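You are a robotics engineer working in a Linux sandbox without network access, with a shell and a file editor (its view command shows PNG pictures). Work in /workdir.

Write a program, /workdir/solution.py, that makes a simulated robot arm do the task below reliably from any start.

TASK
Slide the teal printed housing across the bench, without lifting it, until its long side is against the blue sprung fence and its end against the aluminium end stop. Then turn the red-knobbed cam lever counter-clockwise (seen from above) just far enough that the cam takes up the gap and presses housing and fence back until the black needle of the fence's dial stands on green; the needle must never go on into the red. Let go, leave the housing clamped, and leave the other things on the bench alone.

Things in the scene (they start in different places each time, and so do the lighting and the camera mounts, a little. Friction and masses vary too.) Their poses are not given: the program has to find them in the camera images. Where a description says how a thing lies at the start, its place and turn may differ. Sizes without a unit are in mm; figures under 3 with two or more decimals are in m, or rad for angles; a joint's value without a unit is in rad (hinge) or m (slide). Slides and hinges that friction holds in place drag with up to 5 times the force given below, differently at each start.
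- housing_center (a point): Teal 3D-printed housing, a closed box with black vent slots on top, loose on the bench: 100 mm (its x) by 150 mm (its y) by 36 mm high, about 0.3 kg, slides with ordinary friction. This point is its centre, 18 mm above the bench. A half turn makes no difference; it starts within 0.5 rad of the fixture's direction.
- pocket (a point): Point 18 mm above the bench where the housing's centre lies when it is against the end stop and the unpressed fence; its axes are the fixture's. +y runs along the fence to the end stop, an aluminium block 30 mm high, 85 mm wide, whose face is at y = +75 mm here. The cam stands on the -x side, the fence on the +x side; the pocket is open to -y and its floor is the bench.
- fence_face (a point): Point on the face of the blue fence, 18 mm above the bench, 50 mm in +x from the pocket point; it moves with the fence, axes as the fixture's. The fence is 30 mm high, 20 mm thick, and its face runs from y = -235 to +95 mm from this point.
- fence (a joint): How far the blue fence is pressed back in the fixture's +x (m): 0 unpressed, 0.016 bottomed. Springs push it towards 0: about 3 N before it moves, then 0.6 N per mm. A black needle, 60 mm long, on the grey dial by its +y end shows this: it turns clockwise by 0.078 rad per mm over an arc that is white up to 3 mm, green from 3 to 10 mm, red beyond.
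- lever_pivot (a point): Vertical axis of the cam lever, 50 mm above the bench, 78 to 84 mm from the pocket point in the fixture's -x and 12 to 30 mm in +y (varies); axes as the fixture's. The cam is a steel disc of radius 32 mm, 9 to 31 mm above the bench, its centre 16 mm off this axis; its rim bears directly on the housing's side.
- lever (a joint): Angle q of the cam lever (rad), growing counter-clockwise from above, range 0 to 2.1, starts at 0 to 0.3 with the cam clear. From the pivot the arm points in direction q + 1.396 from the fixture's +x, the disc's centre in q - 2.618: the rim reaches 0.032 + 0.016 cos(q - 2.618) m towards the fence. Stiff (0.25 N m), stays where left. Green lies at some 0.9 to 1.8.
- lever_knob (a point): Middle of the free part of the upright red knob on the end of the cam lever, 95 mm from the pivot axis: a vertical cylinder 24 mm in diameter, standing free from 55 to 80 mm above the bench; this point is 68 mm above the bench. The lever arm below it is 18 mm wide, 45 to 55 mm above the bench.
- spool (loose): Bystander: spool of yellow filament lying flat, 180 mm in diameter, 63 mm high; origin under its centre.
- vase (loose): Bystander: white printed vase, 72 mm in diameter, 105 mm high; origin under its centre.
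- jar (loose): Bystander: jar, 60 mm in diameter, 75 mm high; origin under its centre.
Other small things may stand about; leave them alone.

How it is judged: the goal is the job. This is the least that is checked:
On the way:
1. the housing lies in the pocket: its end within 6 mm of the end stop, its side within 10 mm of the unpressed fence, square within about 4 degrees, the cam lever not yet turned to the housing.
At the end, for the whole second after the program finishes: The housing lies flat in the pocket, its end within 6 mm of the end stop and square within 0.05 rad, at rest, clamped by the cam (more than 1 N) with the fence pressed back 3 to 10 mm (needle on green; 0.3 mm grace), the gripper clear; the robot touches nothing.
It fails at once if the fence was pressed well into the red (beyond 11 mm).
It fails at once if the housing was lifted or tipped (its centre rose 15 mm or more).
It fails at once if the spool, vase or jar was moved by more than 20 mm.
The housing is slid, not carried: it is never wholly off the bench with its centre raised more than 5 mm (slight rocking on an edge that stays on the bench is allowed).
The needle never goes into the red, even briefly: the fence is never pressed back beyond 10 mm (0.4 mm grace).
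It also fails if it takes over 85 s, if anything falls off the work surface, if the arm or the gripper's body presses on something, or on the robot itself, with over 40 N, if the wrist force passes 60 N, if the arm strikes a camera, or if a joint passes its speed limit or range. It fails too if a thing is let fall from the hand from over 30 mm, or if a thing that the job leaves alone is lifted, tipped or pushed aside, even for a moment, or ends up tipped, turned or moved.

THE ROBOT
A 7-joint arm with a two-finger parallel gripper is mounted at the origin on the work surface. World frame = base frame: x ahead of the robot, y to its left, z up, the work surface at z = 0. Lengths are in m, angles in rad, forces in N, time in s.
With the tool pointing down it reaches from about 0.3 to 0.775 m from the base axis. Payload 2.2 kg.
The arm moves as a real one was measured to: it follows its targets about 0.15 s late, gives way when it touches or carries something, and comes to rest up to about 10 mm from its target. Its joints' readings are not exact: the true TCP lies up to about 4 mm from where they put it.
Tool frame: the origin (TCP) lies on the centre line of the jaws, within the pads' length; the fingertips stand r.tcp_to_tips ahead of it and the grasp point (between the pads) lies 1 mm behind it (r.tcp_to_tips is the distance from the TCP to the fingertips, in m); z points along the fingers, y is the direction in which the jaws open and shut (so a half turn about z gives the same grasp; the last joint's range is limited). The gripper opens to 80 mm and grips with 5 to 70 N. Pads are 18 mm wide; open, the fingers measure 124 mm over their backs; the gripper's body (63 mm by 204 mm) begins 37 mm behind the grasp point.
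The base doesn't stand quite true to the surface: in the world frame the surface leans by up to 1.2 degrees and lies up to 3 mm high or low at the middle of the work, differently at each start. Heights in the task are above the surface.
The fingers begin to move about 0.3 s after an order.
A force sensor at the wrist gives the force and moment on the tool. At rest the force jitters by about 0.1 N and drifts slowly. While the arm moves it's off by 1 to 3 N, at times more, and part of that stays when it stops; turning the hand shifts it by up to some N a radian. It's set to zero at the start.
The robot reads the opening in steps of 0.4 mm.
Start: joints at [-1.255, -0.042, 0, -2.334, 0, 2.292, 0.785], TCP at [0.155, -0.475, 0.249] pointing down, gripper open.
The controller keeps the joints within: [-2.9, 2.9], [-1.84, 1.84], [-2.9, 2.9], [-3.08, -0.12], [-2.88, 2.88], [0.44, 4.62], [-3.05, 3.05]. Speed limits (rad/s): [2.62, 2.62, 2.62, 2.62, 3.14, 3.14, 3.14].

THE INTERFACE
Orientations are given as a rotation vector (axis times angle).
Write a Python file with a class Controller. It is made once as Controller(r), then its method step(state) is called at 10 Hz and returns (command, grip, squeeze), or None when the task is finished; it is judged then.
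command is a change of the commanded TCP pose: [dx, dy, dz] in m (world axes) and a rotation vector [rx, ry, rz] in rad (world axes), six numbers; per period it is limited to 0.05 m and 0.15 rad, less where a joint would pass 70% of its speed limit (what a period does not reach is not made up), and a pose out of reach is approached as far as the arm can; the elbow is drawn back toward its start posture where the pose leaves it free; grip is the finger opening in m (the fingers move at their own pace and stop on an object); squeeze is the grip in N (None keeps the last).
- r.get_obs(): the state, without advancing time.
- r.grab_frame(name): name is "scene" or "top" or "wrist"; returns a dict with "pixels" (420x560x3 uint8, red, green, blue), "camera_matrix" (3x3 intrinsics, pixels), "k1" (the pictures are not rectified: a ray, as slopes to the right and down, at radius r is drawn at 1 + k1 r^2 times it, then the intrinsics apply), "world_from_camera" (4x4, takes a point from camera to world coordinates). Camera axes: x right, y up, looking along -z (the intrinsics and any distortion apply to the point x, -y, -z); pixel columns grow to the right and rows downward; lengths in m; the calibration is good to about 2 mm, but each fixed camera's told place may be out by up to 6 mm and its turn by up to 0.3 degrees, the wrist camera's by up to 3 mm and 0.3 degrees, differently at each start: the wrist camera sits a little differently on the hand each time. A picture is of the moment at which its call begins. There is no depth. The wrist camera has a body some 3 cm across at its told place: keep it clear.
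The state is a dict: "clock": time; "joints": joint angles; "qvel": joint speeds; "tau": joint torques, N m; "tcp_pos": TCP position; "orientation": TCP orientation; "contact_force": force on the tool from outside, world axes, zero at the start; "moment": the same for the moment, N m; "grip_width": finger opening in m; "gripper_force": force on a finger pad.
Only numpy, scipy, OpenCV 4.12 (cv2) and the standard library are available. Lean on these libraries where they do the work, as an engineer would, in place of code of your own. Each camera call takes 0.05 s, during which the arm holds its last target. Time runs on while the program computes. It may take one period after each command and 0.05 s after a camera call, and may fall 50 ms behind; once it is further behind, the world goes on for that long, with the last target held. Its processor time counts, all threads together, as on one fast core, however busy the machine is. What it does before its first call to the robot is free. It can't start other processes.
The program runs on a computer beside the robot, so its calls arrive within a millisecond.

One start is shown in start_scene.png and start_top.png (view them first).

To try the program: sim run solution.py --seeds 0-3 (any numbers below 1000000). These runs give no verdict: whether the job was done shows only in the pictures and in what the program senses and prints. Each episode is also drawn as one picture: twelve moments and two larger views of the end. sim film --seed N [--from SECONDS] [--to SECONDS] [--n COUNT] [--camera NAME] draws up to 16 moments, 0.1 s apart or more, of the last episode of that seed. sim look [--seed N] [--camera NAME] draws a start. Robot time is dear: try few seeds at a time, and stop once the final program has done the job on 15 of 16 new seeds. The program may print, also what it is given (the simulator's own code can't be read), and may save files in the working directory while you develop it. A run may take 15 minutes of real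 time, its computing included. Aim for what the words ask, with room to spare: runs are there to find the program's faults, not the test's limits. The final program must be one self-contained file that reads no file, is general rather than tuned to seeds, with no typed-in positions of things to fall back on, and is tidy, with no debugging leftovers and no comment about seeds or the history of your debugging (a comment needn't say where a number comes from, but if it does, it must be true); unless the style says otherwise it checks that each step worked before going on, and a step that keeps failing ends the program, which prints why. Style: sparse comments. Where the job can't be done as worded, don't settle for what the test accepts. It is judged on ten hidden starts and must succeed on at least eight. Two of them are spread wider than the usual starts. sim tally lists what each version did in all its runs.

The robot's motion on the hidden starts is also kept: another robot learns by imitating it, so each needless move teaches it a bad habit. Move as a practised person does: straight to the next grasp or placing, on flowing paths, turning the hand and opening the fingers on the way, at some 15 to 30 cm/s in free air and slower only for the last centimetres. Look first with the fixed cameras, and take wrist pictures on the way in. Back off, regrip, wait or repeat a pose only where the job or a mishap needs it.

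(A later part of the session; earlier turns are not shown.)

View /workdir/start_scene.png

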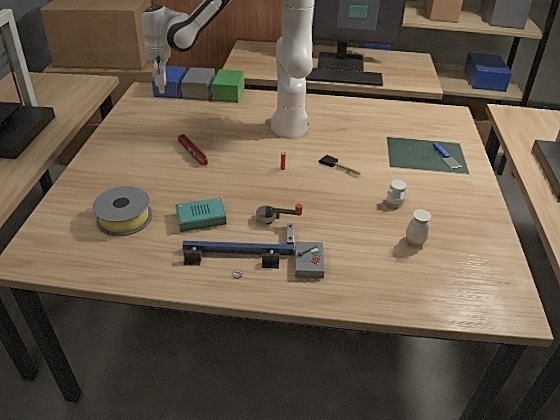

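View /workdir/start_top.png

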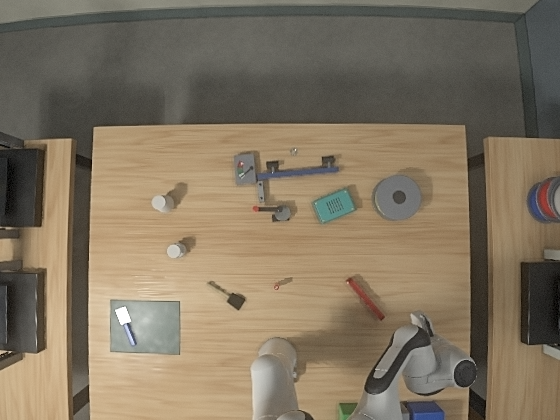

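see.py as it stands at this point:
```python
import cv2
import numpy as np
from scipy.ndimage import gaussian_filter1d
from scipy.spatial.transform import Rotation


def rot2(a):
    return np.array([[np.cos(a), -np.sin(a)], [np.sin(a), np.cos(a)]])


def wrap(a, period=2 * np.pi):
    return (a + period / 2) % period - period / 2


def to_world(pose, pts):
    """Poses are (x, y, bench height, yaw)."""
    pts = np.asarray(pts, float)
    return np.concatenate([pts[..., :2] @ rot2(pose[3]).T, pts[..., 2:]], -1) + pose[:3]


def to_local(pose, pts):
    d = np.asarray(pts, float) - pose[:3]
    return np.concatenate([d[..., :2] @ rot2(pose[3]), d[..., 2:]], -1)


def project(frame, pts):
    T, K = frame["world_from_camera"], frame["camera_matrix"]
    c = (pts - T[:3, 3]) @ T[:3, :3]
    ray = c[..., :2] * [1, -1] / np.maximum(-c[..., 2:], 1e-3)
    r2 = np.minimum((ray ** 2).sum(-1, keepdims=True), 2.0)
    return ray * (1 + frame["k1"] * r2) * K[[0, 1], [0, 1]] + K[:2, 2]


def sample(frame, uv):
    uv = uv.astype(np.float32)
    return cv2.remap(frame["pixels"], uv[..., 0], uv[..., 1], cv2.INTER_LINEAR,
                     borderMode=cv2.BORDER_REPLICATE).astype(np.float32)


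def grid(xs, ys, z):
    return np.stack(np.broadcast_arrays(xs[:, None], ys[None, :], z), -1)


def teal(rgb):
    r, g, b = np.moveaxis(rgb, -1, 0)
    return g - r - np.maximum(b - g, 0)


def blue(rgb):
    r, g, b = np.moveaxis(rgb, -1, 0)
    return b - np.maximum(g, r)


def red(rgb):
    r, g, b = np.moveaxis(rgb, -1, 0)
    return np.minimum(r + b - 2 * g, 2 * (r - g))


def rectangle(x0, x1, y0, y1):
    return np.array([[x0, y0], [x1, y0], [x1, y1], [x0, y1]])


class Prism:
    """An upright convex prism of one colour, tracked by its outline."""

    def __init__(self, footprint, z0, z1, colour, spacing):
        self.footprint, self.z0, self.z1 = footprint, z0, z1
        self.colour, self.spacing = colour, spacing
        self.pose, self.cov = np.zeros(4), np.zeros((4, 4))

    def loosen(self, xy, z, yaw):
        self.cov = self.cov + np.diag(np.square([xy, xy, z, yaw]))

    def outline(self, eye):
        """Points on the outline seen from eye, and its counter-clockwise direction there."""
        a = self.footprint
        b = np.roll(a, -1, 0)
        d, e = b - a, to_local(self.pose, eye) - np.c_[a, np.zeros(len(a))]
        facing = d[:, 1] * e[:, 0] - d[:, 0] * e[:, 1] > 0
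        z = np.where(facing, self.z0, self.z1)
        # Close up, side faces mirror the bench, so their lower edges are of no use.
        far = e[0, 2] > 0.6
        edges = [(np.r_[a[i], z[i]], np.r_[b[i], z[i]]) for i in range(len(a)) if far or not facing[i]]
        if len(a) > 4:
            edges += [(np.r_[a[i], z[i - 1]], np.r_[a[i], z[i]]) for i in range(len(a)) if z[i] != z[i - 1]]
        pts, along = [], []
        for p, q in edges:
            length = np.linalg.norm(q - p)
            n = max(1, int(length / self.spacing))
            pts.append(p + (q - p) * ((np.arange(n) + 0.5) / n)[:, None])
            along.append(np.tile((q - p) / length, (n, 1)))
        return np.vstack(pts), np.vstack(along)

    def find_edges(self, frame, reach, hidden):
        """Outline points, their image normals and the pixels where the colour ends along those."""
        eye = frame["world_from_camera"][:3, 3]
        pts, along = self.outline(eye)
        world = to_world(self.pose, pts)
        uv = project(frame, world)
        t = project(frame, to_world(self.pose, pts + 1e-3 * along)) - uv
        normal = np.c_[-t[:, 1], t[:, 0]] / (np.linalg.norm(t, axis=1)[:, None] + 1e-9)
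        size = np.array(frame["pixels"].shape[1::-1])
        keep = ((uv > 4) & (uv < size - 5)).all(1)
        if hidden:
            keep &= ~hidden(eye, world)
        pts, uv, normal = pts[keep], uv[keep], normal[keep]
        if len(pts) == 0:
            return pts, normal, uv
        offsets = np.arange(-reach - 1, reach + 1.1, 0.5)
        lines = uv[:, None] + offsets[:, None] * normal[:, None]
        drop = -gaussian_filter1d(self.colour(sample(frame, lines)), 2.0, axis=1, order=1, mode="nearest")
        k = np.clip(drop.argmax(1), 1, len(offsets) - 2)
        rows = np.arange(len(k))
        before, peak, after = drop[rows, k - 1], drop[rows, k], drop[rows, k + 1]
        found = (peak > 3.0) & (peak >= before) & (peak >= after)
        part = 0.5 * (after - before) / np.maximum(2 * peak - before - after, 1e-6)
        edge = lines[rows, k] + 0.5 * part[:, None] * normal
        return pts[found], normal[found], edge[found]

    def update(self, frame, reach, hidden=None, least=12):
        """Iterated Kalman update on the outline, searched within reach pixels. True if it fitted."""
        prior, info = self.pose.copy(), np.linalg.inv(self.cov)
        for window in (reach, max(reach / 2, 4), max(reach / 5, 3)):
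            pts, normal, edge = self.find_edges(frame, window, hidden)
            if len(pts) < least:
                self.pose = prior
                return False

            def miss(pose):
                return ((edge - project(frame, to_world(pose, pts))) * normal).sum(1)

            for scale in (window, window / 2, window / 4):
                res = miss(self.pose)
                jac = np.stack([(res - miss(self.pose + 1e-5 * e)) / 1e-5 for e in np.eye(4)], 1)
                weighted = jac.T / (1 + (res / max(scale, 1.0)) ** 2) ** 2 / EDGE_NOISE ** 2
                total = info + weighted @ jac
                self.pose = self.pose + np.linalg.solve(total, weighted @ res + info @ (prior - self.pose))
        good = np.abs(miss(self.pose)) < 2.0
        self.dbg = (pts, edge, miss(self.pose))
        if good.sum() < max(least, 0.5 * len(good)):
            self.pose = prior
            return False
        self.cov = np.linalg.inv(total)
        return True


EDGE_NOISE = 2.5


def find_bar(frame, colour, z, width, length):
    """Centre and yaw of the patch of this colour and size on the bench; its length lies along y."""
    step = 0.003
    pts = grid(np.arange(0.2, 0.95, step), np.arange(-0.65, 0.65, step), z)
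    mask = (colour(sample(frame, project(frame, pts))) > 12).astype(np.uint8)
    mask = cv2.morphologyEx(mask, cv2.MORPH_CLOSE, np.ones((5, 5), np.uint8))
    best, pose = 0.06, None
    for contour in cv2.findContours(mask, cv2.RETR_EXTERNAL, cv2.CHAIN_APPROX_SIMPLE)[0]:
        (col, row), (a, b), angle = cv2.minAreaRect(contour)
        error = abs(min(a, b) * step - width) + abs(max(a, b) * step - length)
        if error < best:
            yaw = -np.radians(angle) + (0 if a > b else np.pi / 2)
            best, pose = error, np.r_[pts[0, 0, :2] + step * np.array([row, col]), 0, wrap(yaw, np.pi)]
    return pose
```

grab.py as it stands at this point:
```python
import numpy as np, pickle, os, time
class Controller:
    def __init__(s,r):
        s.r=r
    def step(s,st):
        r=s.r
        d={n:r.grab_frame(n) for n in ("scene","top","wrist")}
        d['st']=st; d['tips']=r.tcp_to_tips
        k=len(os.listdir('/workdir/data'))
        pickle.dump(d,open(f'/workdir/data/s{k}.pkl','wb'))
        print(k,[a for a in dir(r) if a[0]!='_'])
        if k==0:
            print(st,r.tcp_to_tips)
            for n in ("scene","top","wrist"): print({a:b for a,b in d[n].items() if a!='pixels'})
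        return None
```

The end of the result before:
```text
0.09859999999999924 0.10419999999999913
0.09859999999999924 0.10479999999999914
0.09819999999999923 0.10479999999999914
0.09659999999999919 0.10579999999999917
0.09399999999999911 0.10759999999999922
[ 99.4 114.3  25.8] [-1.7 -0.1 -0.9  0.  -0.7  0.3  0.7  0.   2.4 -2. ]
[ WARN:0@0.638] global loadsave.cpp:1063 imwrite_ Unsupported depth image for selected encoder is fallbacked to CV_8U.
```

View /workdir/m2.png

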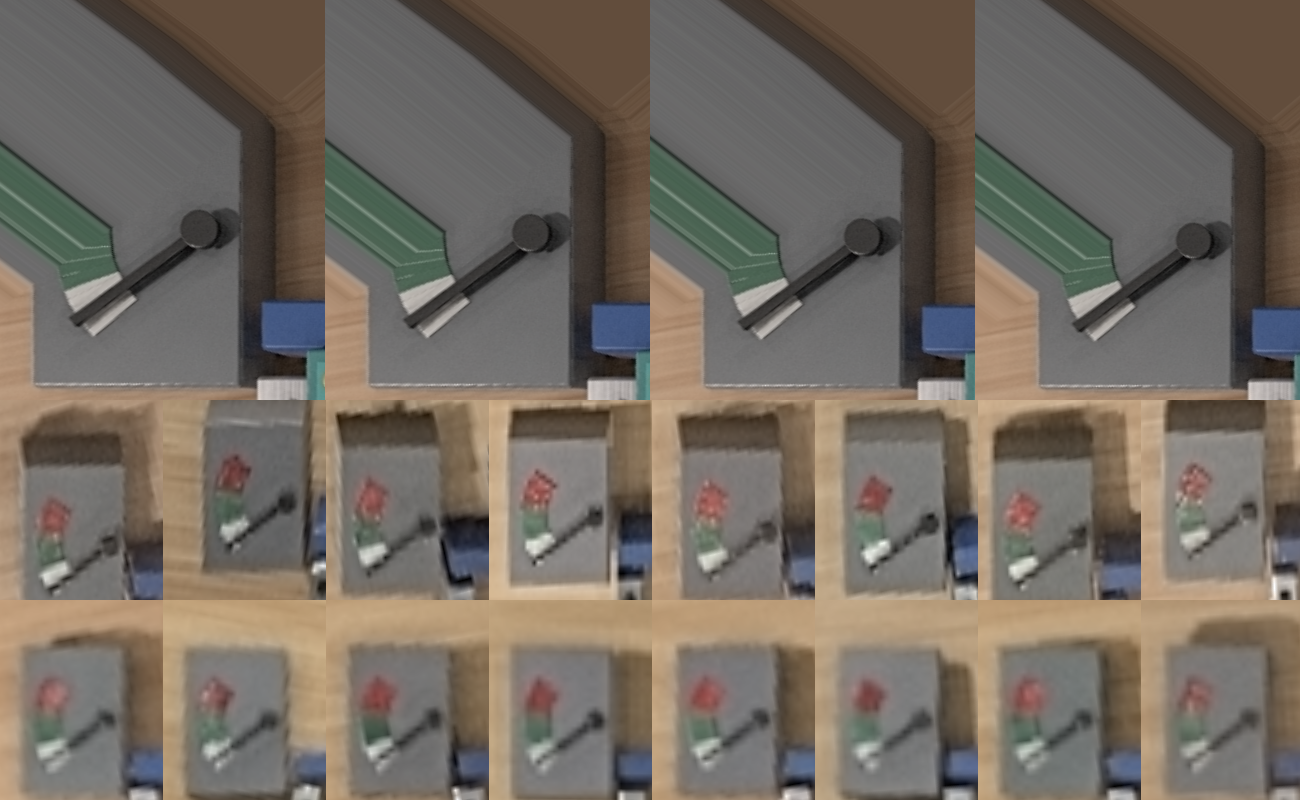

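```bash
cd /workdir; cat > t4.py <<'E'
import pickle,numpy as np,sys
from scipy.spatial.transform import Rotation as R
import matplotlib; matplotlib.use('Agg'); import matplotlib.pyplot as plt
E
python3 t4.py 2>&1 | tail -1
cat > t4.py <<'E'
import pickle,numpy as np,sys,cv2
from scipy.spatial.transform import Rotation as R
np.set_printoptions(precision=1,suppress=True,linewidth=220)
DH=[(0,.333,0),(0,0,-1),(0,.316,1),(.0825,0,1),(-.0825,.384,-1),(0,0,1),(.088,0,1)]
def fk(q):
    T=np.eye(4);ax=[]
    for (a,d,al),t in zip(DH,q):
        ca,sa=np.cos(al*np.pi/2),np.sin(al*np.pi/2);c,s=np.cos(t),np.sin(t)
        T=T@np.array([[c,-s,0,a],[s*ca,c*ca,-sa,-d*sa],[s*sa,c*sa,ca,d*ca],[0,0,0,1]]);ax.append((T[:3,2],T[:3,3]))
    return T,ax
log,fr=pickle.load(open(sys.argv[1],'rb'))
for i,l in enumerate(log):
    T,ax=fk(l['joints']);p=l['tcp_pos']
    if i==0:print(T[:3,:3].T@(p-T[:3,3])*1e3)
    J=np.array([np.r_[np.cross(z,p-o),z] for z,o in ax]).T
    e=np.r_[l['cmd']-p,(R.from_rotvec(l['cR'])*R.from_rotvec(l['orientation']).inv()).as_rotvec()]
    if i%2==0 and (i<46 or i>116):print('%.2f'%l['clock'],l['qvel']*1e3*.15,(np.linalg.pinv(J)@e-.15*l['qvel'])*1e3,'%.3f %.3f'%(l['joints'][2],l['joints'][4]))
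E
python3 t4.py data/e8.pkl
```

```text
ModuleNotFoundError: No module named 'matplotlib'
[ -0.   -0.  211.2]
0.00 [-0.5 -0.2 -0.4  0.1  0.2  0.8  0.1] [ 0.5  0.2  0.4 -0.1 -0.2 -0.8 -0.1] 0.000 -0.000
0.30 [ 0.6 -0.   3.7 -3.2 -0.2  0.1 -0.3] [  8.3 -11.5   5.5 -16.4   0.8  11.    8.5] 0.001 -0.000
0.55 [ 14.9  -0.9  16.  -14.    0.9  -0.   10.3] [  6.3 -36.9   6.2 -40.1   3.   32.5  18. ] 0.016 -0.000
0.80 [ 26.2 -17.8  21.8 -30.7  -0.3  12.7  25.3] [ -2.6 -32.9   2.4 -38.7  12.6  40.1   1.8] 0.057 -0.000
1.00 [ 43.5 -17.5  40.4 -42.2   7.3  23.1  38.6] [ -0.8 -33.6   2.9 -38.3  16.3  42.2   4.6] 0.095 0.003
1.25 [ 42.3  -6.9  34.6 -27.6  10.7  22.7  33. ] [  4.7 -23.9  12.4 -30.2  18.5  38.6  12.1] 0.157 0.013
1.50 [ 50.7  -0.   36.  -14.6   0.1  20.9  52.9] [-12.2   3.4   4.3  -7.1  20.1  33.3  -9.4] 0.235 0.027
1.70 [62.8 21.6 48.8  0.  -0.2 30.5 64.8] [-10.7  31.5  12.   13.6   6.7  26.    9.7] 0.287 0.027
1.95 [47.4 43.  25.  28.8 -9.  17.7 46.8] [ -8.7  46.9  23.   31.  -37.2  18.3  41.3] 0.350 0.026
2.20 [ 52.5  58.6   9.   45.6 -32.4   3.3  57.3] [-19.2  34.    9.6  25.5 -37.8  16.8  22.3] 0.391 -0.026
2.40 [ 62.2  64.    1.4  62.1 -40.    0.6  55.4] [-11.2  39.6   9.7  27.9 -38.4   8.   33.2] 0.395 -0.077
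2.65 [ 36.9  46.9  -3.4  47.4 -23.4   0.   25.4] [  6.5  30.6  -5.1  32.1 -40.6  -9.3  34.6] 0.395 -0.127
2.90 [ 35.   30.1 -16.5  30.3  -6.9   0.1   9.6] [ -6.7  13.6   1.4  21.9 -36.5 -21.1  28. ] 0.375 -0.153
3.10 [ 23.3  10.7 -19.8  12.9   0.   -0.5  -0.1] [ -4.5  13.6   5.2  16.5 -31.4 -16.9  29.3] 0.351 -0.156
3.35 [ 15.7  10.  -17.2   0.7  -0.    0.1   0. ] [  2.6  29.8   0.9  21.4 -32.2  14.8  29.4] 0.317 -0.156
3.55 [ 22.9  28.9 -24.5  -0.3  -0.4  22.    0.1] [  0.4  32.9   1.4  22.  -42.5  33.   36.3] 0.290 -0.156
3.80 [ 18.6  31.2 -20.9   5.1  -3.2  27.5   0.4] [  8.3  23.1  -5.4  17.6 -37.8  25.3  37.4] 0.252 -0.160
4.05 [ 15.1  25.3 -15.8   7.   -0.5  19.   -0.1] [  9.6   9.2  -7.   14.9 -29.8  17.   32. ] 0.217 -0.164
4.25 [ 13.    8.3 -13.3   3.6  -0.1   6.5  -0.7] [  7.3  13.9  -4.6  12.5 -22.   21.5  27.2] 0.198 -0.164
4.45 [ 12.1   3.5 -11.6   0.7   0.2   5.    0. ] [  3.7  21.   -1.9  15.2 -15.5  24.3  21.9] 0.182 -0.164
4.65 [ 10.6   6.9 -10.2   1.2   0.2   6.4  -0.3] [ 1.1 19.7  0.7 16.  -9.2 23.1 18. ] 0.167 -0.164
4.85 [ 9.8  7.1 -9.5  2.2  0.1  5.7 -0.2] [-1.9 19.3  3.9 15.3 -3.5 23.  14.2] 0.153 -0.164
5.05 [ 8.5  2.2 -8.   1.2  3.7  5.2 -1. ] [-3.7 24.3  5.6 16.4 -3.3 23.1 11.3] 0.141 -0.162
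13.35 [ 1.   0.5 -0.6  0.4  1.3 -0.5  0.2] [14.  50.4 11.7 56.6 15.8 -2.  29.8] 0.022 -0.053
13.60 [9.6 3.1 0.7 5.6 6.4 0.2 4.4] [ -6.8   9.6   4.9  25.4   6.4 -18.9  11. ] 0.022 -0.042
13.80 [ 0.4 -6.4 -5.7 10.1  2.1 -1.2  0.2] [ -9.7 -30.9   9.6 -14.   10.2 -43.8   1. ] 0.021 -0.036
14.05 [ -2.9 -28.6  -2.6  -0.1   0.1 -28.5   0.2] [-11.5 -26.5  11.8 -27.4  15.  -18.3 -12.3] 0.012 -0.034
14.30 [ -4.9 -31.    0.  -11.9   0.7 -21.3  -0. ] [-10.1 -12.2  12.2 -18.1  15.1  -9.5 -21.8] 0.010 -0.033
14.50 [ -3.8 -22.1  -1.4  -5.8   1.2 -16.8  -4.3] [-11.7 -14.6  14.1 -16.8  15.2 -12.6 -21.2] 0.009 -0.033
14.75 [ 0.  -5.2 -0.3 -5.4  1.1 -1.7 -0.2] [ -8.4 -10.2  10.6  -8.9  15.7 -13.4  -9.2] 0.008 -0.031
15.00 [ 1.   0.1 -0.2 -2.3  6.5  0.1 17.9] [ 14.5 -19.9  -5.1 -16.3  12.5 -11.3  53.8] 0.008 -0.021
15.20 [18.3 -4.3 -3.5 -7.7  9.4 -0.  94. ] [ 19.4 -22.9 -18.5 -22.9  12.3  -3.6  59.2] 0.008 -0.011
15.45 [ 26.9  -6.6 -15.6 -10.3  13.6  -0.2 121.6] [ 18.  -21.7 -14.1 -24.6  12.9   4.7  69.9] -0.012 0.005
15.70 [ 34.3  -6.7 -18.  -10.1   9.4  -0.1 122.1] [  9.6 -20.2 -12.5 -24.6  18.1  12.2  70.9] -0.041 0.027
15.90 [ 38.7  -6.7 -18.3 -11.5  15.1  -0.  175. ] [ 18.2 -20.8 -18.4 -26.7  16.8  18.7  63.5] -0.065 0.045
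16.15 [ 31.5  -4.7 -16.8  -8.4  12.1  -0.1 156.1] [ 18.9 -19.6 -16.6 -26.6  19.5  23.   62. ] -0.095 0.065
16.40 [ 28.7  -3.2 -14.1  -5.8   6.    0.1 119.7] [  9.4 -18.2 -12.3 -25.6  20.5  26.1  50.3] -0.120 0.082
16.60 [ 22.2  -2.5  -8.   -4.9   6.5   0.2 129.7] [ 15.7 -18.  -15.9 -25.7  18.3  27.9  31.7] -0.135 0.093
16.85 [ 9.3 -1.6 -2.7 -1.7  1.2  0.2 75.9] [ 11.3 -17.3 -10.6 -26.   16.8  29.1  16.7] -0.145 0.098
17.05 [ 1.9 -1.1 -0.1 -0.8 -0.4  0.4 32.4] [  5.8 -17.2  -4.  -25.3  10.9  29.7   2.3] -0.145 0.098
17.25 [ 0.2 -0.5  0.5 -0.8 -0.  -0.2  5.9] [  4.2 -17.4  -1.2 -24.7   7.7  30.6  10.3] -0.145 0.098
17.50 [-0.  -0.1 -0.2 -0.   0.3 -0.   1.2] [  3.7 -17.7   0.4 -25.3   6.7  30.4  10.5] -0.145 0.098
```

```bash
cd /workdir; cat > solution.py <<'E'
"""Push the housing to the fence, then along it to the end stop, and clamp it with the cam lever."""
import cv2
import numpy as np
from scipy.interpolate import BSpline
from scipy.ndimage import gaussian_filter1d
from scipy.spatial.transform import Rotation

DT = 0.1

# Geometry, in the fixture's frame unless named otherwise.
HALF_W, HALF_L = 0.05, 0.075
PIVOT_X, ARM, ARM_ZERO = -0.081, 0.095, 1.396
KNOB_R, SPOOL_R = 0.012, 0.09
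DIAL_HUB, NEEDLE_ZERO, NEEDLE_GAIN = np.array([0.099, 0.111, 0.033]), 2.195, 78.0
FINGER = 0.0095

# Choices. Heights are those of the TCP above the bench.
PUSH_Z, HOP_Z, KNOB_Z, CLEAR_Z = 0.030, 0.095, 0.072, 0.135
SIDE_GRIP, END_GRIP, KNOB_GRIP = 0.08, 0.048, 0.058
SIDE_STANDOFF, END_STANDOFF, SIDE_GAP = 0.020, 0.013, 0.003
END_LEAN = 0.17
FENCE_AIM = 0.0063
FREE_SPEED, PUSH_SPEED, TOUCH_SPEED, ACCEL = 0.28, 0.11, 0.04, 0.45


class Failure(Exception):
    """The job cannot go on."""


class Mishap(Exception):
    """A step went wrong and may be tried again."""


def rot2(a):
    return np.array([[np.cos(a), -np.sin(a)], [np.sin(a), np.cos(a)]])


def heading(a):
    return np.array([np.cos(a), np.sin(a), 0.0])


def wrap(a, period=2 * np.pi):
    return (a + period / 2) % period - period / 2


def to_world(pose, pts):
    """Poses of things are (x, y, height of the bench, yaw)."""
    pts = np.asarray(pts, float)
    return np.concatenate([pts[..., :2] @ rot2(pose[3]).T, pts[..., 2:]], -1) + pose[:3]


def to_local(pose, pts):
    d = np.asarray(pts, float) - pose[:3]
    return np.concatenate([d[..., :2] @ rot2(pose[3]), d[..., 2:]], -1)


def compose(pose, inner):
    return np.r_[to_world(pose, inner[:3]), pose[3] + inner[3], inner[4:]]


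def relative(pose, other):
    return np.r_[to_local(pose, other[:3]), wrap(other[3] - pose[3])]


def rectangle(x0, x1, y0, y1):
    return np.array([[x0, y0], [x1, y0], [x1, y1], [x0, y1]])


def cam_reach(q):
    return 0.032 + 0.016 * np.cos(q - 2.618)


def cam_angle(reach):
    return 2.618 - np.arccos(np.clip((reach - 0.032) / 0.016, -1, 1))


# ---------------------------------------------------------------- vision

def project(frame, pts):
    T, K = frame["world_from_camera"], frame["camera_matrix"]
    c = (pts - T[:3, 3]) @ T[:3, :3]
    ray = c[..., :2] * [1, -1] / np.maximum(-c[..., 2:], 1e-3)
    r2 = np.minimum((ray ** 2).sum(-1, keepdims=True), 2.0)
    return ray * (1 + frame["k1"] * r2) * K[[0, 1], [0, 1]] + K[:2, 2]


def sample(frame, uv):
    uv = uv.astype(np.float32)
    return cv2.remap(frame["pixels"], uv[..., 0], uv[..., 1], cv2.INTER_LINEAR,
                     borderMode=cv2.BORDER_REPLICATE).astype(np.float32)


def grid(x0, x1, y0, y1, z, step):
    xs, ys = np.arange(x0, x1, step), np.arange(y0, y1, step)
    return np.stack(np.broadcast_arrays(xs[:, None], ys[None, :], z), -1)


def bench_view(frame, z, step):
    pts = grid(0.2, 0.95, -0.65, 0.65, z, step)
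    return pts, sample(frame, project(frame, pts))


def teal(rgb):
    r, g, b = np.moveaxis(rgb, -1, 0)
    return g - r - np.maximum(b - g, 0)


def blue(rgb):
    r, g, b = np.moveaxis(rgb, -1, 0)
    return b - np.maximum(g, r)


def red(rgb):
    r, g, b = np.moveaxis(rgb, -1, 0)
    return np.minimum(r + b - 2 * g, 2 * (r - g))


def find_bar(view, colour, width, length, name):
    """Pose of the patch of this colour and size, with its length along y."""
    pts, rgb = view
    step = pts[1, 0, 0] - pts[0, 0, 0]
    mask = cv2.morphologyEx((colour(rgb) > 12).astype(np.uint8), cv2.MORPH_CLOSE, np.ones((5, 5), np.uint8))
    best, pose = 0.06, None
    for contour in cv2.findContours(mask, cv2.RETR_EXTERNAL, cv2.CHAIN_APPROX_SIMPLE)[0]:
        (col, row), (a, b), angle = cv2.minAreaRect(contour)
        error = abs(min(a, b) * step - width) + abs(max(a, b) * step - length)
        if error < best:
            yaw = (0 if a > b else np.pi / 2) - np.radians(angle)
            best, pose = error, np.r_[pts[0, 0, :2] + step * np.array([row, col]), 0, wrap(yaw, np.pi)]
    if pose is None:
        raise Failure(f"the {name} was not found")
    return pose


def find_knob(frame, fixture):
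    pts = to_world(fixture, grid(-0.13, -0.03, 0.075, 0.155, 0.072, 0.001))
    score = cv2.GaussianBlur(red(sample(frame, project(frame, pts))), (0, 0), 6)
    if score.max() < 30:
        raise Failure("the knob was not found")
    return np.r_[pts.reshape(-1, 3)[score.argmax(), :2], 0, 0]


def find_spool(frame):
    """Centre of the grey flange, or None if there is none on the bench."""
    step = 0.004
    pts, rgb = bench_view(frame, 0.063, step)
    warmth = np.clip((rgb[..., 0] - rgb[..., 2]) / (rgb[..., 0] + 10), 0.05, 0.35)
    radius = np.hypot(*np.mgrid[-26:27, -26:27]) * step
    disc, ring = radius < SPOOL_R, (radius >= SPOOL_R) & (radius < 0.104)
    score = cv2.filter2D(warmth, -1, (ring / ring.sum() - disc / disc.sum()).astype(np.float32))
    return pts.reshape(-1, 3)[score.argmax()] if score.max() > 0.11 else None


class Prism:
    """An upright convex prism of one colour, tracked by its outline."""

    NOISE = 2.5

    def __init__(self, pose, footprint, z0, z1, colour, spacing):
        self.pose, self.cov = pose, np.zeros((4, 4))
        self.footprint, self.z0, self.z1 = footprint, z0, z1
        self.colour, self.spacing = colour, spacing
        self.fits = 0

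    def loosen(self, xy, z, yaw):
        self.cov = self.cov + np.diag(np.square([xy, xy, z, yaw]))

    def outline(self, eye):
        """Points on the outline seen from eye, and its counter-clockwise direction there."""
        a = self.footprint
        b = np.roll(a, -1, 0)
        eye = to_local(self.pose, eye)
        d, e = b - a, eye[:2] - a
        facing = d[:, 1] * e[:, 0] - d[:, 0] * e[:, 1] > 0
        z = np.where(facing, self.z0, self.z1)
        # Seen close up, flat sides mirror the bench, so their edges are left out.
        edges = [(np.r_[a[i], z[i]], np.r_[b[i], z[i]]) for i in range(len(a)) if eye[2] > 0.6 or not facing[i]]
        if len(a) > 4:
            edges += [(np.r_[a[i], z[i - 1]], np.r_[a[i], z[i]]) for i in range(len(a)) if z[i] != z[i - 1]]
        pts, along = [], []
        for p, q in edges:
            length = np.linalg.norm(q - p)
            n = max(1, int(length / self.spacing))
            pts.append(p + (q - p) * ((np.arange(n) + 0.5) / n)[:, None])
            along.append(np.tile((q - p) / length, (n, 1)))
        return np.vstack(pts), np.vstack(along)

    def find_edges(self, frame, reach):
        """Outline points, their image normals, and the pixels where the colour ends along those."""
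        pts, along = self.outline(frame["world_from_camera"][:3, 3])
        uv = project(frame, to_world(self.pose, pts))
        t = project(frame, to_world(self.pose, pts + 1e-3 * along)) - uv
        normal = np.c_[-t[:, 1], t[:, 0]] / (np.linalg.norm(t, axis=1)[:, None] + 1e-9)
        keep = ((uv > 4) & (uv < np.array(frame["pixels"].shape[1::-1]) - 5)).all(1)
        pts, uv, normal = pts[keep], uv[keep], normal[keep]
        if len(pts) == 0:
            return pts, normal, uv
        offsets = np.arange(-reach - 1, reach + 1.1, 0.5)
        lines = uv[:, None] + offsets[:, None] * normal[:, None]
        drop = -gaussian_filter1d(self.colour(sample(frame, lines)), 2.0, axis=1, order=1, mode="nearest")
        rows, k = np.arange(len(pts)), np.clip(drop.argmax(1), 1, len(offsets) - 2)
        before, peak, after = drop[rows, k - 1], drop[rows, k], drop[rows, k + 1]
        found = (peak > 3.0) & (peak >= before) & (peak >= after)
        part = 0.5 * (after - before) / np.maximum(2 * peak - before - after, 1e-6)
        edge = lines[rows, k] + 0.5 * part[:, None] * normal
        return pts[found], normal[found], edge[found]

    def update(self, frame, reach, least=14):
        """Iterated Kalman update on the outline, sought within reach pixels. True if it fitted."""
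        prior, info = self.pose.copy(), np.linalg.inv(self.cov)

        def miss(pose):
            return ((edge - project(frame, to_world(pose, pts))) * normal).sum(1)

        for window in (reach, max(reach / 2, 4), max(reach / 5, 3)):
            pts, normal, edge = self.find_edges(frame, window)
            if len(pts) < least:
                self.pose = prior
                return False
            for scale in (window, window / 2, window / 4):
                res = miss(self.pose)
                jac = np.stack([(res - miss(self.pose + 1e-5 * e)) / 1e-5 for e in np.eye(4)], 1)
                weighted = jac.T / (1 + (res / max(scale, 1.5)) ** 2) ** 2 / self.NOISE ** 2
                total = info + weighted @ jac
                self.pose = self.pose + np.linalg.solve(total, weighted @ res + info @ (prior - self.pose))
        if (np.abs(miss(self.pose)) < 2.0).sum() < max(least, 0.5 * len(pts)):
            self.pose = prior
            return False
        self.cov = np.linalg.inv(total)
        self.fits += 1
        return True


class Dial:
    """Reads the needle in a fixed camera, against a picture with the fence unpressed."""

    TRAVEL = np.arange(-0.003, 0.018, 0.0001)

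    def __init__(self, frame, fixture):
        step, search = 0.001, 0.04
        x0, x1, y0, y1 = -0.055, 0.06, -0.008, 0.066
        patch = grid(x0, x1, y0, y1, 0, step)
        wide = to_world(fixture, DIAL_HUB + grid(x0 - search, x1 + search, y0 - search, y1 + search, 0, step))
        match = cv2.matchTemplate(self.features(sample(frame, project(frame, wide))),
                                  self.features(self.draw(patch)), cv2.TM_CCOEFF_NORMED)
        _, self.quality, _, (col, row) = cv2.minMaxLoc(match)
        hub = DIAL_HUB + [row * step - search, col * step - search, 0]
        angle = (NEEDLE_ZERO - NEEDLE_GAIN * self.TRAVEL)[:, None]
        radius = np.arange(0.016, 0.036, 0.001)
        self.rays = [project(frame, to_world(fixture, hub + np.stack(np.broadcast_arrays(
            radius * np.cos(angle) - side * np.sin(angle), radius * np.sin(angle) + side * np.cos(angle), 0), -1)))
            for side in (-0.007, 0, 0.007)]
        self.zero = 0.0
        self.zero = self.read(frame)
        self.usable = self.quality > 0.45 and self.zero is not None and abs(self.zero) < 0.002

    @staticmethod
    def draw(pts):
        radius = np.hypot(pts[..., 0], pts[..., 1])
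        turn = NEEDLE_ZERO - np.arctan2(pts[..., 1], pts[..., 0])
        travel, arc = turn / NEEDLE_GAIN, (radius > 0.038) & (radius < 0.058)
        rgb = np.full(pts.shape, 120, np.float32)
        for low, high, colour in ((-0.0015, 0.003, (210, 210, 210)), (0.003, 0.010, (70, 120, 85)),
                                  (0.010, 0.017, (180, 65, 65))):
            rgb[arc & (travel > low) & (travel <= high)] = colour
        rgb[(radius < 0.007) | ((np.abs(turn) * radius < 0.0025) & (radius < 0.06))] = 45
        return cv2.GaussianBlur(rgb, (0, 0), 1.5)

    @staticmethod
    def features(rgb):
        bright = rgb.mean(-1)
        return np.dstack([bright - cv2.GaussianBlur(bright, (0, 0), 8), 0.5 * (rgb[..., 0] - rgb[..., 1])])

    def read(self, frame):
        """The fence's travel, or None if the needle does not stand out."""
        left, middle, right = (np.log(sample(frame, uv).mean(-1) + 10) for uv in self.rays)
        ridge = gaussian_filter1d(((left + right) / 2 - middle).mean(1), 5, mode="nearest")
        self.contrast = ridge.max()
        return self.TRAVEL[ridge.argmax()] - self.zero if ridge.max() > 0.12 else None


# ---------------------------------------------------------------- motion

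class Arm:
    """Makes the TCP follow a reference (x, y, z, yaw, lean) in spite of the joints' friction."""

    LINKS = ((0, 0.333, 0), (0, 0, -1), (0, 0.316, 1), (0.0825, 0, 1), (-0.0825, 0.384, -1), (0, 0, 1), (0.088, 0, 1))
    DEAD_BAND = np.array([0, 0.014, 0, 0.017, 0, 0.020, 0])
    LAG = 0.17

    def __init__(self, state):
        self.sense(state)
        self.ref = np.r_[self.pos, self.yaw, 0.0]
        self.sent_pos, self.sent_rot = self.pos, self.rot
        self.history = [np.r_[state["clock"], self.ref]]
        self.bias, self.slack = np.zeros(6), np.zeros(7)

    def sense(self, state):
        self.state = state
        self.pos, self.force = np.array(state["tcp_pos"]), np.array(state["contact_force"])
        self.rot = Rotation.from_rotvec(state["orientation"])
        x = self.rot.apply([1, 0, 0])
        self.yaw = np.arctan2(x[1], x[0])

    @property
    def pose(self):
        return np.r_[self.pos, self.yaw]

    @staticmethod
    def attitude(ref):
        return Rotation.from_euler("ZYX", [ref[3], ref[4], np.pi])

    def jacobian(self):
        rot, origin, columns = np.eye(3), np.zeros(3), []
        for (a, d, twist), q in zip(self.LINKS, self.state["joints"]):
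            origin = origin + a * rot[:, 0]
            rot = rot @ Rotation.from_euler("XZ", [twist * np.pi / 2, q]).as_matrix()
            origin = origin + d * rot[:, 2]
            columns.append(np.r_[np.cross(rot[:, 2], self.pos - origin), rot[:, 2]])
        return np.array(columns).T

    def command(self, ref, free):
        """The next command; position errors are integrated only as far as the matrix free lets through."""
        past = np.array(self.history[-6:])
        due = np.array([np.interp(self.state["clock"] - self.LAG, past[:, 0], c) for c in past[:, 1:].T])
        error = np.r_[free @ (due[:3] - self.pos), (self.attitude(due) * self.rot.inv()).as_rotvec()]
        move = np.r_[ref[:3] - self.ref[:3], (self.attitude(ref) * self.attitude(self.ref).inv()).as_rotvec()]
        pace = np.linalg.norm(move * [1, 1, 1, 0.15, 0.15, 0.15]) / DT
        limit = np.array([0.03, 0.03, 0.012, 0.04, 0.04, 0.04])
        self.bias = np.clip(self.bias + 0.22 / (1 + (pace / 0.13) ** 2) * error, -limit, limit)

        jac = self.jacobian()
        dq = np.linalg.pinv(jac) @ move
        self.slack += (self.DEAD_BAND * np.sign(dq) - self.slack) * np.minimum(np.abs(dq) / 0.005, 0.6)
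        offset = self.bias + jac @ self.slack

        self.ref = np.array(ref)
        self.history.append(np.r_[self.state["clock"] + DT, ref])
        shift = ref[:3] + offset[:3] - self.sent_pos
        turn = (Rotation.from_rotvec(offset[3:]) * self.attitude(ref) * self.sent_rot.inv()).as_rotvec()
        shift *= 0.045 / max(np.linalg.norm(shift), 0.045)
        turn *= 0.145 / max(np.linalg.norm(turn), 0.145)
        self.sent_pos, self.sent_rot = self.sent_pos + shift, Rotation.from_rotvec(turn) * self.sent_rot
        return np.r_[shift, turn]


def follow(route, speed, first, last):
    """Yields (reference, distance left) along the spline of route(), which may change on the way."""
    u, v = 0.0, first
    while u < 1:
        points = np.array(route())
        curve = BSpline(np.r_[0, 0, np.linspace(0, 1, len(points) - 1), 1, 1], points, 2)
        us = np.linspace(u, 1, 150)
        s = np.r_[0, np.cumsum(np.linalg.norm(np.diff(curve(us), axis=0) * [1, 1, 1, 0.19, 0.19], axis=1))]
        v = min(speed, v + ACCEL * DT, last + 2.6 * s[-1])
        u = np.interp(v * DT, s, us) if s[-1] > v * DT + 0.0005 else 1.0
        yield curve(u), max(s[-1] - v * DT, 0.0)


def side_path(start, crab):
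    """Housing poses that bring it square to the fence, pushed crab rad ahead of its side's normal."""
    x0, y0, _, skew = start
    span = max(-SIDE_GAP - x0, 0.004)
    turning = min(span, max(0.75 * span, abs(skew) / 7))
    x = np.linspace(0, span, 16)
    yaw = skew * np.maximum(1 - x / turning, 0)
    slope = np.tan(np.minimum((yaw[1:] + yaw[:-1]) / 2 + crab, 1.0))
    path = np.c_[x0 + x, y0 + np.r_[0, np.cumsum(slope * np.diff(x))], 0 * x, yaw]
    # The fingers straddle the line of force, which the crab and the turn move along the side.
    shift = -HALF_W * np.tan(crab) + 0.0025 * skew / turning
    return path, float(np.clip(shift, -0.016, 0.016))


def spool_room(path, shift, spool):
    """Least distance from the spool of the housing, the gripper's body and the fingers of the end push."""
    def distance(pose, low, high):
        p = to_local(pose, spool)[:2]
        return np.linalg.norm(p - np.clip(p, low, high)) - SPOOL_R

    behind = HALF_L + END_STANDOFF + 2 * FINGER + 0.003
    return min(min(distance(p, [-HALF_W, -HALF_L], [HALF_W, HALF_L]) for p in path),
               min(distance(p, [-0.092, shift - 0.09], [-0.027, 0]) for p in path),
               distance(path[-1], [-0.046, -behind], [0.046, 0]))


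def plan_side_push(start, spool):
    """The side push that gains some way towards the stop and keeps off the cam and the spool."""
    plans = []
    for crab in np.arange(-0.3, 0.61, 0.05):
        path, shift = side_path(start, crab)
        room = 1.0 if spool is None else spool_room(path, shift, spool)
        overrun = max(path[-1, 1] - max(-0.135, start[1]), 0)
        plans.append((abs(crab - 0.3) + 100 * overrun + 100 * max(0.015 - room, 0), room, path, shift))
    _, room, path, shift = min(plans, key=lambda plan: plan[0])
    if room < 0.002:
        raise Failure("the spool leaves no room to push the housing")
    return path, shift


# ---------------------------------------------------------------- the job

class Controller:
    def __init__(self, r):
        self.r = r
        self.arm = None
        self.grip, self.free = SIDE_GRIP, np.eye(3)
        self.ticks = 0
        self.job = self.run()

    def step(self, state):
        if self.arm is None:
            self.arm = Arm(state)
        self.arm.sense(state)
        self.ticks += 1
        try:
            if state["clock"] > 80:
                raise Failure("out of time")
            ref = next(self.job, None)
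        except Failure as why:
            print("Stopped:", why)
            return None
        if ref is None:
            return None
        return self.arm.command(ref, self.free), self.grip, 25.0

    def run(self):
        self.survey()
        for _ in range(3):
            try:
                x, y, _, skew = self.placing()
                if y < -0.09 and (x < -0.008 or abs(skew) > 0.1):
                    yield from self.push_side()
                yield from self.push_end()
                yield from self.take_knob()
                break
            except Mishap as why:
                print("Mishap:", why)
                self.free = np.eye(3)
        else:
            yield from self.withdraw()
            raise Failure("the steps up to gripping the knob kept failing")
        try:
            yield from self.turn_lever()
        except Mishap as why:
            yield from self.withdraw()
            raise Failure(why)
        yield from self.withdraw()
        travel = self.read_dial()
        if travel is None or not 0.003 < travel < 0.010:
            raise Failure(f"after letting go the needle is not seen on green (reading: {travel})")
        print(f"Clamped: fence pressed back {1e3 * travel:.1f} mm.")

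    # Looking

    def survey(self):
        top, scene = self.r.grab_frame("top"), self.r.grab_frame("scene")
        view = bench_view(top, 0.028, 0.003)
        bar = find_bar(view, blue, 0.02, 0.33, "fence")
        self.fence = Prism(compose(bar, [-0.06, 0.07, 0, 0]), rectangle(0.05, 0.07, -0.235, 0.095),
                           0.012, 0.03, blue, 0.004)
        self.housing = Prism(find_bar(view, teal, 2 * HALF_W, 2 * HALF_L, "housing"),
                             rectangle(-HALF_W, HALF_W, -HALF_L, HALF_L), 0.012, 0.036, teal, 0.005)
        for thing in (self.fence, self.housing):
            thing.loosen(0.01, 1e-4, 0.05)
            thing.update(top, 4)
        fixture = self.fence.pose
        self.housing.pose[3] = fixture[3] + wrap(self.housing.pose[3] - fixture[3], np.pi)
        self.knob_place = relative(fixture, find_knob(top, fixture))
        spool = find_spool(top)
        self.spool = None if spool is None else to_local(fixture, spool)
        dials = {"scene": Dial(scene, fixture), "top": Dial(top, fixture)}
        self.dials = {name: dial for name, dial in dials.items() if dial.usable}
        if not self.dials:
            raise Failure("the dial cannot be read")

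    def placing(self):
        return relative(self.fence.pose, self.housing.pose)

    def picture(self, every=2):
        return self.r.grab_frame("wrist") if self.ticks % every == 0 else None

    def see_housing(self, frame, reach):
        self.housing.loosen(0.001, 0.0005, 0.004)
        return self.housing.update(frame, reach)

    def see_fence(self, frame):
        self.fence.pose[2] = self.housing.pose[2]
        self.fence.cov[2, :] = self.fence.cov[:, 2] = 0
        self.fence.loosen(0.0007, 0.0002, 0.001)
        return self.fence.update(frame, 22)

    def read_dial(self):
        for name, dial in self.dials.items():
            travel = dial.read(self.r.grab_frame(name))
            if travel is not None:
                return travel
        return None

    # Moving

    def departure(self, height):
        """Waypoints that take the fingers off whatever they pushed and up to this height above the bench."""
        here, top = self.arm.ref.copy(), self.housing.pose[2] + height
        if here[2] > top:
            return [here]
        if here[2] > self.housing.pose[2] + 0.06:
            return [here, np.r_[here[:2], top, here[3:]]]
        back = here - np.r_[0.016 * heading(here[3]), 0, 0]
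        return [here, back, np.r_[back[:2], top, back[3:]]]

    def fly(self, route, look, last):
        start = self.arm.force
        for ref, left in follow(route, FREE_SPEED, 0.0, last):
            if np.linalg.norm(self.arm.force - start) > 18:
                raise Mishap("the hand met something on its way")
            look(left)
            yield ref

    def carry_housing(self, before, depth):
        """Moves the housing's estimate with the hand as far as the fingers have pushed it since before."""
        normal = heading(self.arm.yaw)
        advance = (self.arm.pos - before[:3]) @ normal
        overlap = depth - (self.housing.pose[:3] - self.arm.pos) @ normal
        share = np.clip(overlap / advance, 0, 1) if advance > 1e-4 else 0.0
        if overlap > -0.004:
            self.housing.loosen(0.002, 0, 0.01)
        moved = compose(self.arm.pose, relative(before, self.housing.pose)) - self.housing.pose
        self.housing.pose = self.housing.pose + share * np.r_[moved[:2], 0, wrap(moved[3])]

    def push_side(self):
        start = self.placing()
        path, shift = plan_side_push(start, self.spool)
        depth, fits = HALF_W + FINGER, self.housing.fits
        self.grip = SIDE_GRIP
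        self.housing.loosen(0.012, 0.006, 0.02)

        def hand(pose, back=0.0, z=PUSH_Z):
            return compose(compose(self.fence.pose, pose), [-depth - back, shift, z, 0, 0])

        def look(left):
            # The top camera's relative placing is kept, and shifted to where the wrist camera sees the housing.
            frame = self.picture() if 0.02 < left < 0.24 else None
            if frame and self.see_housing(frame, 35):
                self.fence.pose[:3] += self.housing.pose[:3] - to_world(self.fence.pose, path[0, :3])

        leave = self.departure(HOP_Z)
        yield from self.fly(lambda: leave + [hand(path[0], SIDE_STANDOFF, CLEAR_Z), hand(path[0], SIDE_STANDOFF),
                                             hand(path[0], 0.005)], look, TOUCH_SPEED)
        if self.housing.fits == fits:
            raise Mishap("the wrist camera did not find the housing")

        first, before, rest = self.arm.ref.copy(), self.arm.pose, self.arm.force
        for ref, left in follow(lambda: [first] + [hand(p) for p in path], PUSH_SPEED, TOUCH_SPEED, 0.025):
            if np.linalg.norm(self.arm.force - rest) > 9:
                raise Mishap("the housing stuck on its way to the fence")
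            self.carry_housing(before, depth)
            before, frame = self.arm.pose, self.picture()
            if frame and self.see_housing(frame, 25) and self.placing()[0] > start[0] + 0.01:
                held = relative(self.housing.pose, self.arm.pose)
                depth += 0.6 * (np.clip(-held[0] - 0.045 * abs(held[3]), 0.054, 0.065) - depth)
            yield ref
        yield self.arm.ref
        self.carry_housing(before, depth + 0.002)

    def push_end(self):
        depth, side = HALF_L + FINGER, -0.002
        fits = self.housing.fits, self.fence.fits
        self.housing.loosen(0.004, 0.001, 0.03)
        self.fence.loosen(0.004, 0, 0.008)

        def hand(back, z=PUSH_Z):
            return compose(self.housing.pose, [side, -depth - back, z, np.pi / 2, END_LEAN])

        def look(left):
            if self.arm.pos[2] > self.housing.pose[2] + 0.045:
                self.grip = END_GRIP
            frame = self.picture() if 0.015 < left < 0.3 else None
            if frame and self.see_housing(frame, 30):
                self.see_fence(frame)

        leave = self.departure(HOP_Z)
        yield from self.fly(lambda: leave + [hand(END_STANDOFF, HOP_Z), hand(END_STANDOFF), hand(0.004)],
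                            look, TOUCH_SPEED)
        if self.housing.fits == fits[0] or self.fence.fits == fits[1]:
            raise Mishap("the wrist camera did not find the housing and the fence")
        x, _, _, skew = self.placing()
        if x < -0.018 or abs(skew) > 0.25:
            raise Mishap("the housing is not yet along the fence")

        ref, before, speed = self.arm.ref.copy(), self.arm.pose, TOUCH_SPEED
        along, loads = heading(self.fence.pose[3] + np.pi / 2), []
        while True:
            self.carry_housing(before, depth)
            before, frame = self.arm.pose, self.picture()
            if frame and self.see_housing(frame, 20):
                self.see_fence(frame)
            x, y = self.placing()[:2]
            aim, actual = relative(self.fence.pose, ref), relative(self.fence.pose, self.arm.pose)
            load = -self.arm.force @ along
            if y < -0.012 or not loads:
                loads.append(load)
            else:
                self.free = np.eye(3) - np.outer(along, along)
            if y > -0.008 and load > np.median(loads[-6:]) + 3.5:
                break
            if load > loads[0] + 14 or aim[1] > 0.02 - depth:
                raise Mishap("the housing did not reach the end stop")
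            speed = min(PUSH_SPEED, speed + ACCEL * DT, 0.025 + 2.2 * max(-depth - 0.004 - aim[1], 0))
            step = speed * DT
            want = np.interp(y, [-0.12, -0.04], [-0.0015, 0.0003]) + np.clip(actual[0] - x, -0.007, 0.003)
            aim += [np.clip(0.4 * (want - aim[0]), -0.25 * step, 0.25 * step), step,
                    0.4 * (PUSH_Z - aim[2]), np.clip(np.pi / 2 - aim[3], -5 * step, 5 * step)]
            ref = np.r_[compose(self.fence.pose, aim), END_LEAN]
            yield ref
        ref = ref - np.r_[along * ((ref[:3] - self.arm.pos) @ along), 0, 0]
        yield ref
        self.free = np.eye(3)

    def lever(self, knob):
        """The pivot in the world and the lever's angle, from the knob's place."""
        x, y, _ = to_local(self.fence.pose, knob[:3])
        direction = np.arccos(np.clip((x - PIVOT_X) / ARM, -1, 1))
        return to_world(self.fence.pose, [PIVOT_X, y - ARM * np.sin(direction), 0]), direction - ARM_ZERO

    def take_knob(self):
        corners = np.arange(24) * np.pi / 12
        knob = Prism(compose(self.fence.pose, self.knob_place), KNOB_R * np.c_[np.cos(corners), np.sin(corners)],
                     0.057, 0.08, red, 0.003)
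        knob.loosen(0.006, 0.002, 0.01)
        self.housing.loosen(0.002, 0.001, 0.01)
        self.fence.loosen(0.002, 0, 0.004)
        # The jaws close along the knob's path, unless the last joint would then run out of range.
        bearing = np.arctan2(knob.pose[1], knob.pose[0])
        spare = max(self.fence.pose[3] + ARM_ZERO + 2.0 - (bearing - 0.25) - 3.65, 0)

        def hand(z):
            return np.r_[knob.pose[:3] + [0, 0, z], self.fence.pose[3] + ARM_ZERO + self.lever(knob.pose)[1] - spare, 0]

        def look(left):
            if self.arm.pos[2] > self.housing.pose[2] + 0.045:
                self.grip = KNOB_GRIP if left > 0.008 else 0.0
            frame = self.picture() if 0.015 < left < 0.33 else None
            if frame and to_local(self.fence.pose, frame["world_from_camera"][:3, 3])[1] < 0.07:
                if self.see_housing(frame, 15):
                    self.see_fence(frame)
            elif frame:
                x, y, _, skew = self.placing()
                if x < -0.006 or y < -0.0045 or abs(skew) > 0.045:
                    raise Mishap(f"the housing is not seated ({1e3 * x:.1f} mm, {1e3 * y:.1f} mm, {skew:.3f} rad)")
                knob.loosen(0.0005, 0, 0)
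                knob.update(frame, 18, 10)
            if left < 0.03 and not knob.fits:
                raise Mishap("the wrist camera did not find the knob")

        leave = self.departure(CLEAR_Z)
        yield from self.fly(lambda: leave + [hand(CLEAR_Z + 0.01), hand(KNOB_Z)], look, 0.025)
        self.pivot = self.lever(knob.pose)[0]
        for _ in range(20):
            width = self.arm.state["grip_width"]
            if width < 2 * KNOB_R + 0.008:
                self.free = np.zeros((3, 3))
            if abs(width - 2 * KNOB_R) < 0.004 and self.arm.state["gripper_force"] > 8:
                return
            yield self.arm.ref
        self.grip = KNOB_GRIP
        raise Mishap("the fingers did not close on the knob")

    def turn_lever(self):
        def angle(point):
            x, y = point[:2] - self.pivot[:2]
            return wrap(np.arctan2(y, x) - self.fence.pose[3] - ARM_ZERO)

        first, unloaded, rest = self.arm.ref.copy(), self.arm.bias.copy(), self.arm.force
        q = q0 = angle(first)
        gap, rate, travel, blind = -PIVOT_X - HALF_W - 0.004, 0.0, 0.0, 0
        while True:
            actual = angle(self.arm.pos)
            if cam_reach(q) > 0.025 and (self.ticks % 2 == 0 or cam_reach(q) > gap + 0.002):
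                reading = self.read_dial()
                blind = blind + 1 if reading is None else 0
                if reading is not None:
                    # The gap that the cam had to take up; only a lower bound until the needle moves.
                    travel, taken = reading, cam_reach(actual) - reading
                    gap = gap + 0.7 * (taken - gap) if travel > 0.0012 else max(gap, taken)
            if travel > FENCE_AIM - 0.0007:
                break
            if blind > 8:
                raise Mishap("the needle is out of sight")
            if actual > 2.02 or q > 2.2 or np.linalg.norm(self.arm.force - rest) > 35:
                raise Mishap("the lever turns no further and the needle has not reached green")
            left = cam_angle(gap + FENCE_AIM) - q
            rate = 0.0 if blind else min(1.0, rate + 0.25, max(2.5 * left + 0.08, 0))
            q += rate * DT
            tangent = heading(self.fence.pose[3] + ARM_ZERO + actual + np.pi / 2)
            self.free = np.outer(tangent, tangent)
            # Off the knob's path the hand gives way to the force.
            strain = (np.eye(3) - self.free) @ (self.arm.force - rest)
            self.arm.bias[:3] += 0.00015 * (strain - np.clip(strain, -3, 3))
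            yield np.r_[self.pivot[:2] + rot2(q - q0) @ (first[:2] - self.pivot[:2]), first[2], first[3] + q - q0, 0]
        self.arm.bias[:3] = (self.arm.bias[:3] + unloaded[:3]) / 2
        self.unloaded = unloaded

    def withdraw(self):
        self.grip, self.free = KNOB_GRIP, np.zeros((3, 3))
        here = np.r_[self.arm.pos, self.arm.ref[3:]]
        for _ in range(15):
            if self.arm.state["grip_width"] > 2 * KNOB_R + 0.008:
                break
            # Let the arm's spring go slack before the fingers part.
            self.arm.bias[:3] *= 0.5
            yield here
        self.free = np.eye(3)
        route = self.departure(CLEAR_Z)
        for ref, _ in follow(lambda: route[:1] * 2 + route, FREE_SPEED, 0.0, TOUCH_SPEED):
            yield ref
E
cat > t5.py <<'E'
from solution import *
import pickle,time
np.set_printoptions(precision=1,suppress=True,linewidth=200)
S=[pickle.load(open(f'data/s{k}.pkl','rb')) for k in range(8)]
S+=[dict(top=dict(S[4]['top'],pixels=cv2.imread(l.strip())[:,:,::-1].copy()),scene=S[4]['scene']) for l in open('looks.txt')]
class Rb:
    def grab_frame(s,n):return s.d[n]
for i,d in enumerate(S):
    r=Rb();r.d=d;c=Controller(r);t=time.time();c.survey();t=time.time()-t
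    p,sh=plan_side_push(c.placing(),c.spool)
    print(i if i<8 else i+2,c.placing()[[0,1,3]]*1e3,c.knob_place[:2]*1e3,to_world(c.fence.pose,c.spool)[:2]*1e3,'end %.0f sh %.0f room %.0f'%(p[-1,1]*1e3,sh*1e3,1e3*spool_room(p,sh,c.spool)),[(n,round(x.quality,2),round(x.zero*1e3,1),round(float(x.contrast),2)) for n,x in c.dials.items()],'%.2f'%t)
E
python3 t5.py
```

```text
0 [ -71.3 -180.1 -501.4] [-81. 125.] [ 584. -474.] end -177 sh -16 room 206 [('scene', 0.69, np.float64(-0.0), 0.53), ('top', 0.73, np.float64(-0.3), 0.44)] 0.07
1 [ -69.3 -247.1   40.7] [-91. 114.] [ 600. -474.] end -225 sh -13 room 51 [('scene', 0.69, np.float64(0.1), 0.6), ('top', 0.68, np.float64(-0.0), 0.43)] 0.04
2 [ -85.  -202.  -346.1] [-74. 118.] [ 588. -462.] end -188 sh -16 room 78 [('scene', 0.65, np.float64(0.5), 0.42), ('top', 0.77, np.float64(-0.0), 0.49)] 0.05
3 [ -60.5 -241.9   12.3] [-95. 114.] [ 604. -438.] end -224 sh -15 room 21 [('scene', 0.69, np.float64(0.2), 0.52), ('top', 0.75, np.float64(-0.3), 0.47)] 0.05
4 [ -52.1 -208.2  -22.7] [-77. 115.] [ 620. -454.] end -193 sh -16 room 154 [('scene', 0.65, np.float64(-0.3), 0.3), ('top', 0.76, np.float64(-0.2), 0.44)] 0.04
5 [ -96.3 -175.8 -259. ] [-86. 112.] [ 608. -466.] end -156 sh -16 room 205 [('scene', 0.66, np.float64(0.1), 0.46), ('top', 0.7, np.float64(-0.3), 0.39)] 0.04
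6 [ -56.5 -214.8 -218.8] [-68. 122.] [ 608. -502.] end -203 sh -16 room 215 [('scene', 0.68, np.float64(0.3), 0.36), ('top', 0.73, np.float64(0.1), 0.39)] 0.04
7 [ -62.9 -241.6  352.4] [-83. 118.] [ 600. -462.] end -212 sh 2 room 135 [('scene', 0.63, np.float64(0.1), 0.51), ('top', 0.72, np.float64(-0.0), 0.38)] 0.04
10 [ -76.3 -177.9 -161.2] [-81. 107.] [ 612. -418.] end -160 sh -16 room 49 [('top', 0.76, np.float64(-0.0), 0.37)] 0.04
11 [ -47.7 -203.9    9.9] [-76. 121.] [ 648. -502.] end -190 sh -15 room 215 [('scene', 0.66, np.float64(-0.4), 0.3), ('top', 0.73, np.float64(-0.0), 0.45)] 0.04
12 [ -51.2 -185.8   44.5] [-69. 113.] [ 568. -486.] end -170 sh -12 room 331 [('top', 0.72, np.float64(-0.8), 0.15)] 0.04
13 [ -50.5 -177.4  318.5] [-91. 124.] [ 600. -498.] end -154 sh 2 room 319 [('top', 0.73, np.float64(0.1), 0.34)] 0.04
14 [ -75.8 -207.6 -437.3] [-87. 119.] [ 652. -422.] end -199 sh -16 room 224 [('top', 0.73, np.float64(-0.0), 0.34)] 0.04
15 [ -74.4 -177.6  344.4] [-86. 109.] [ 604. -414.] end -144 sh 1 room 128 [('scene', 0.66, np.float64(-0.2), 0.29), ('top', 0.77, np.float64(-0.1), 0.28)] 0.04
16 [ -97.9 -189.9  196.2] [-67. 108.] [ 624. -434.] end -152 sh -9 room 56 [('top', 0.74, np.float64(0.1), 0.39)] 0.04
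Traceback (most recent call last):
  File "/workdir/t5.py", line 10, in <module>
    p,sh=plan_side_push(c.placing(),c.spool)
         ~~~~~~~~~~~~~~^^^^^^^^^^^^^^^^^^^^^
  File "/workdir/solution.py", line 396, in plan_side_push
    raise Failure("the spool leaves no room to push the housing")
solution.Failure: the spool leaves no room to push the housing
```

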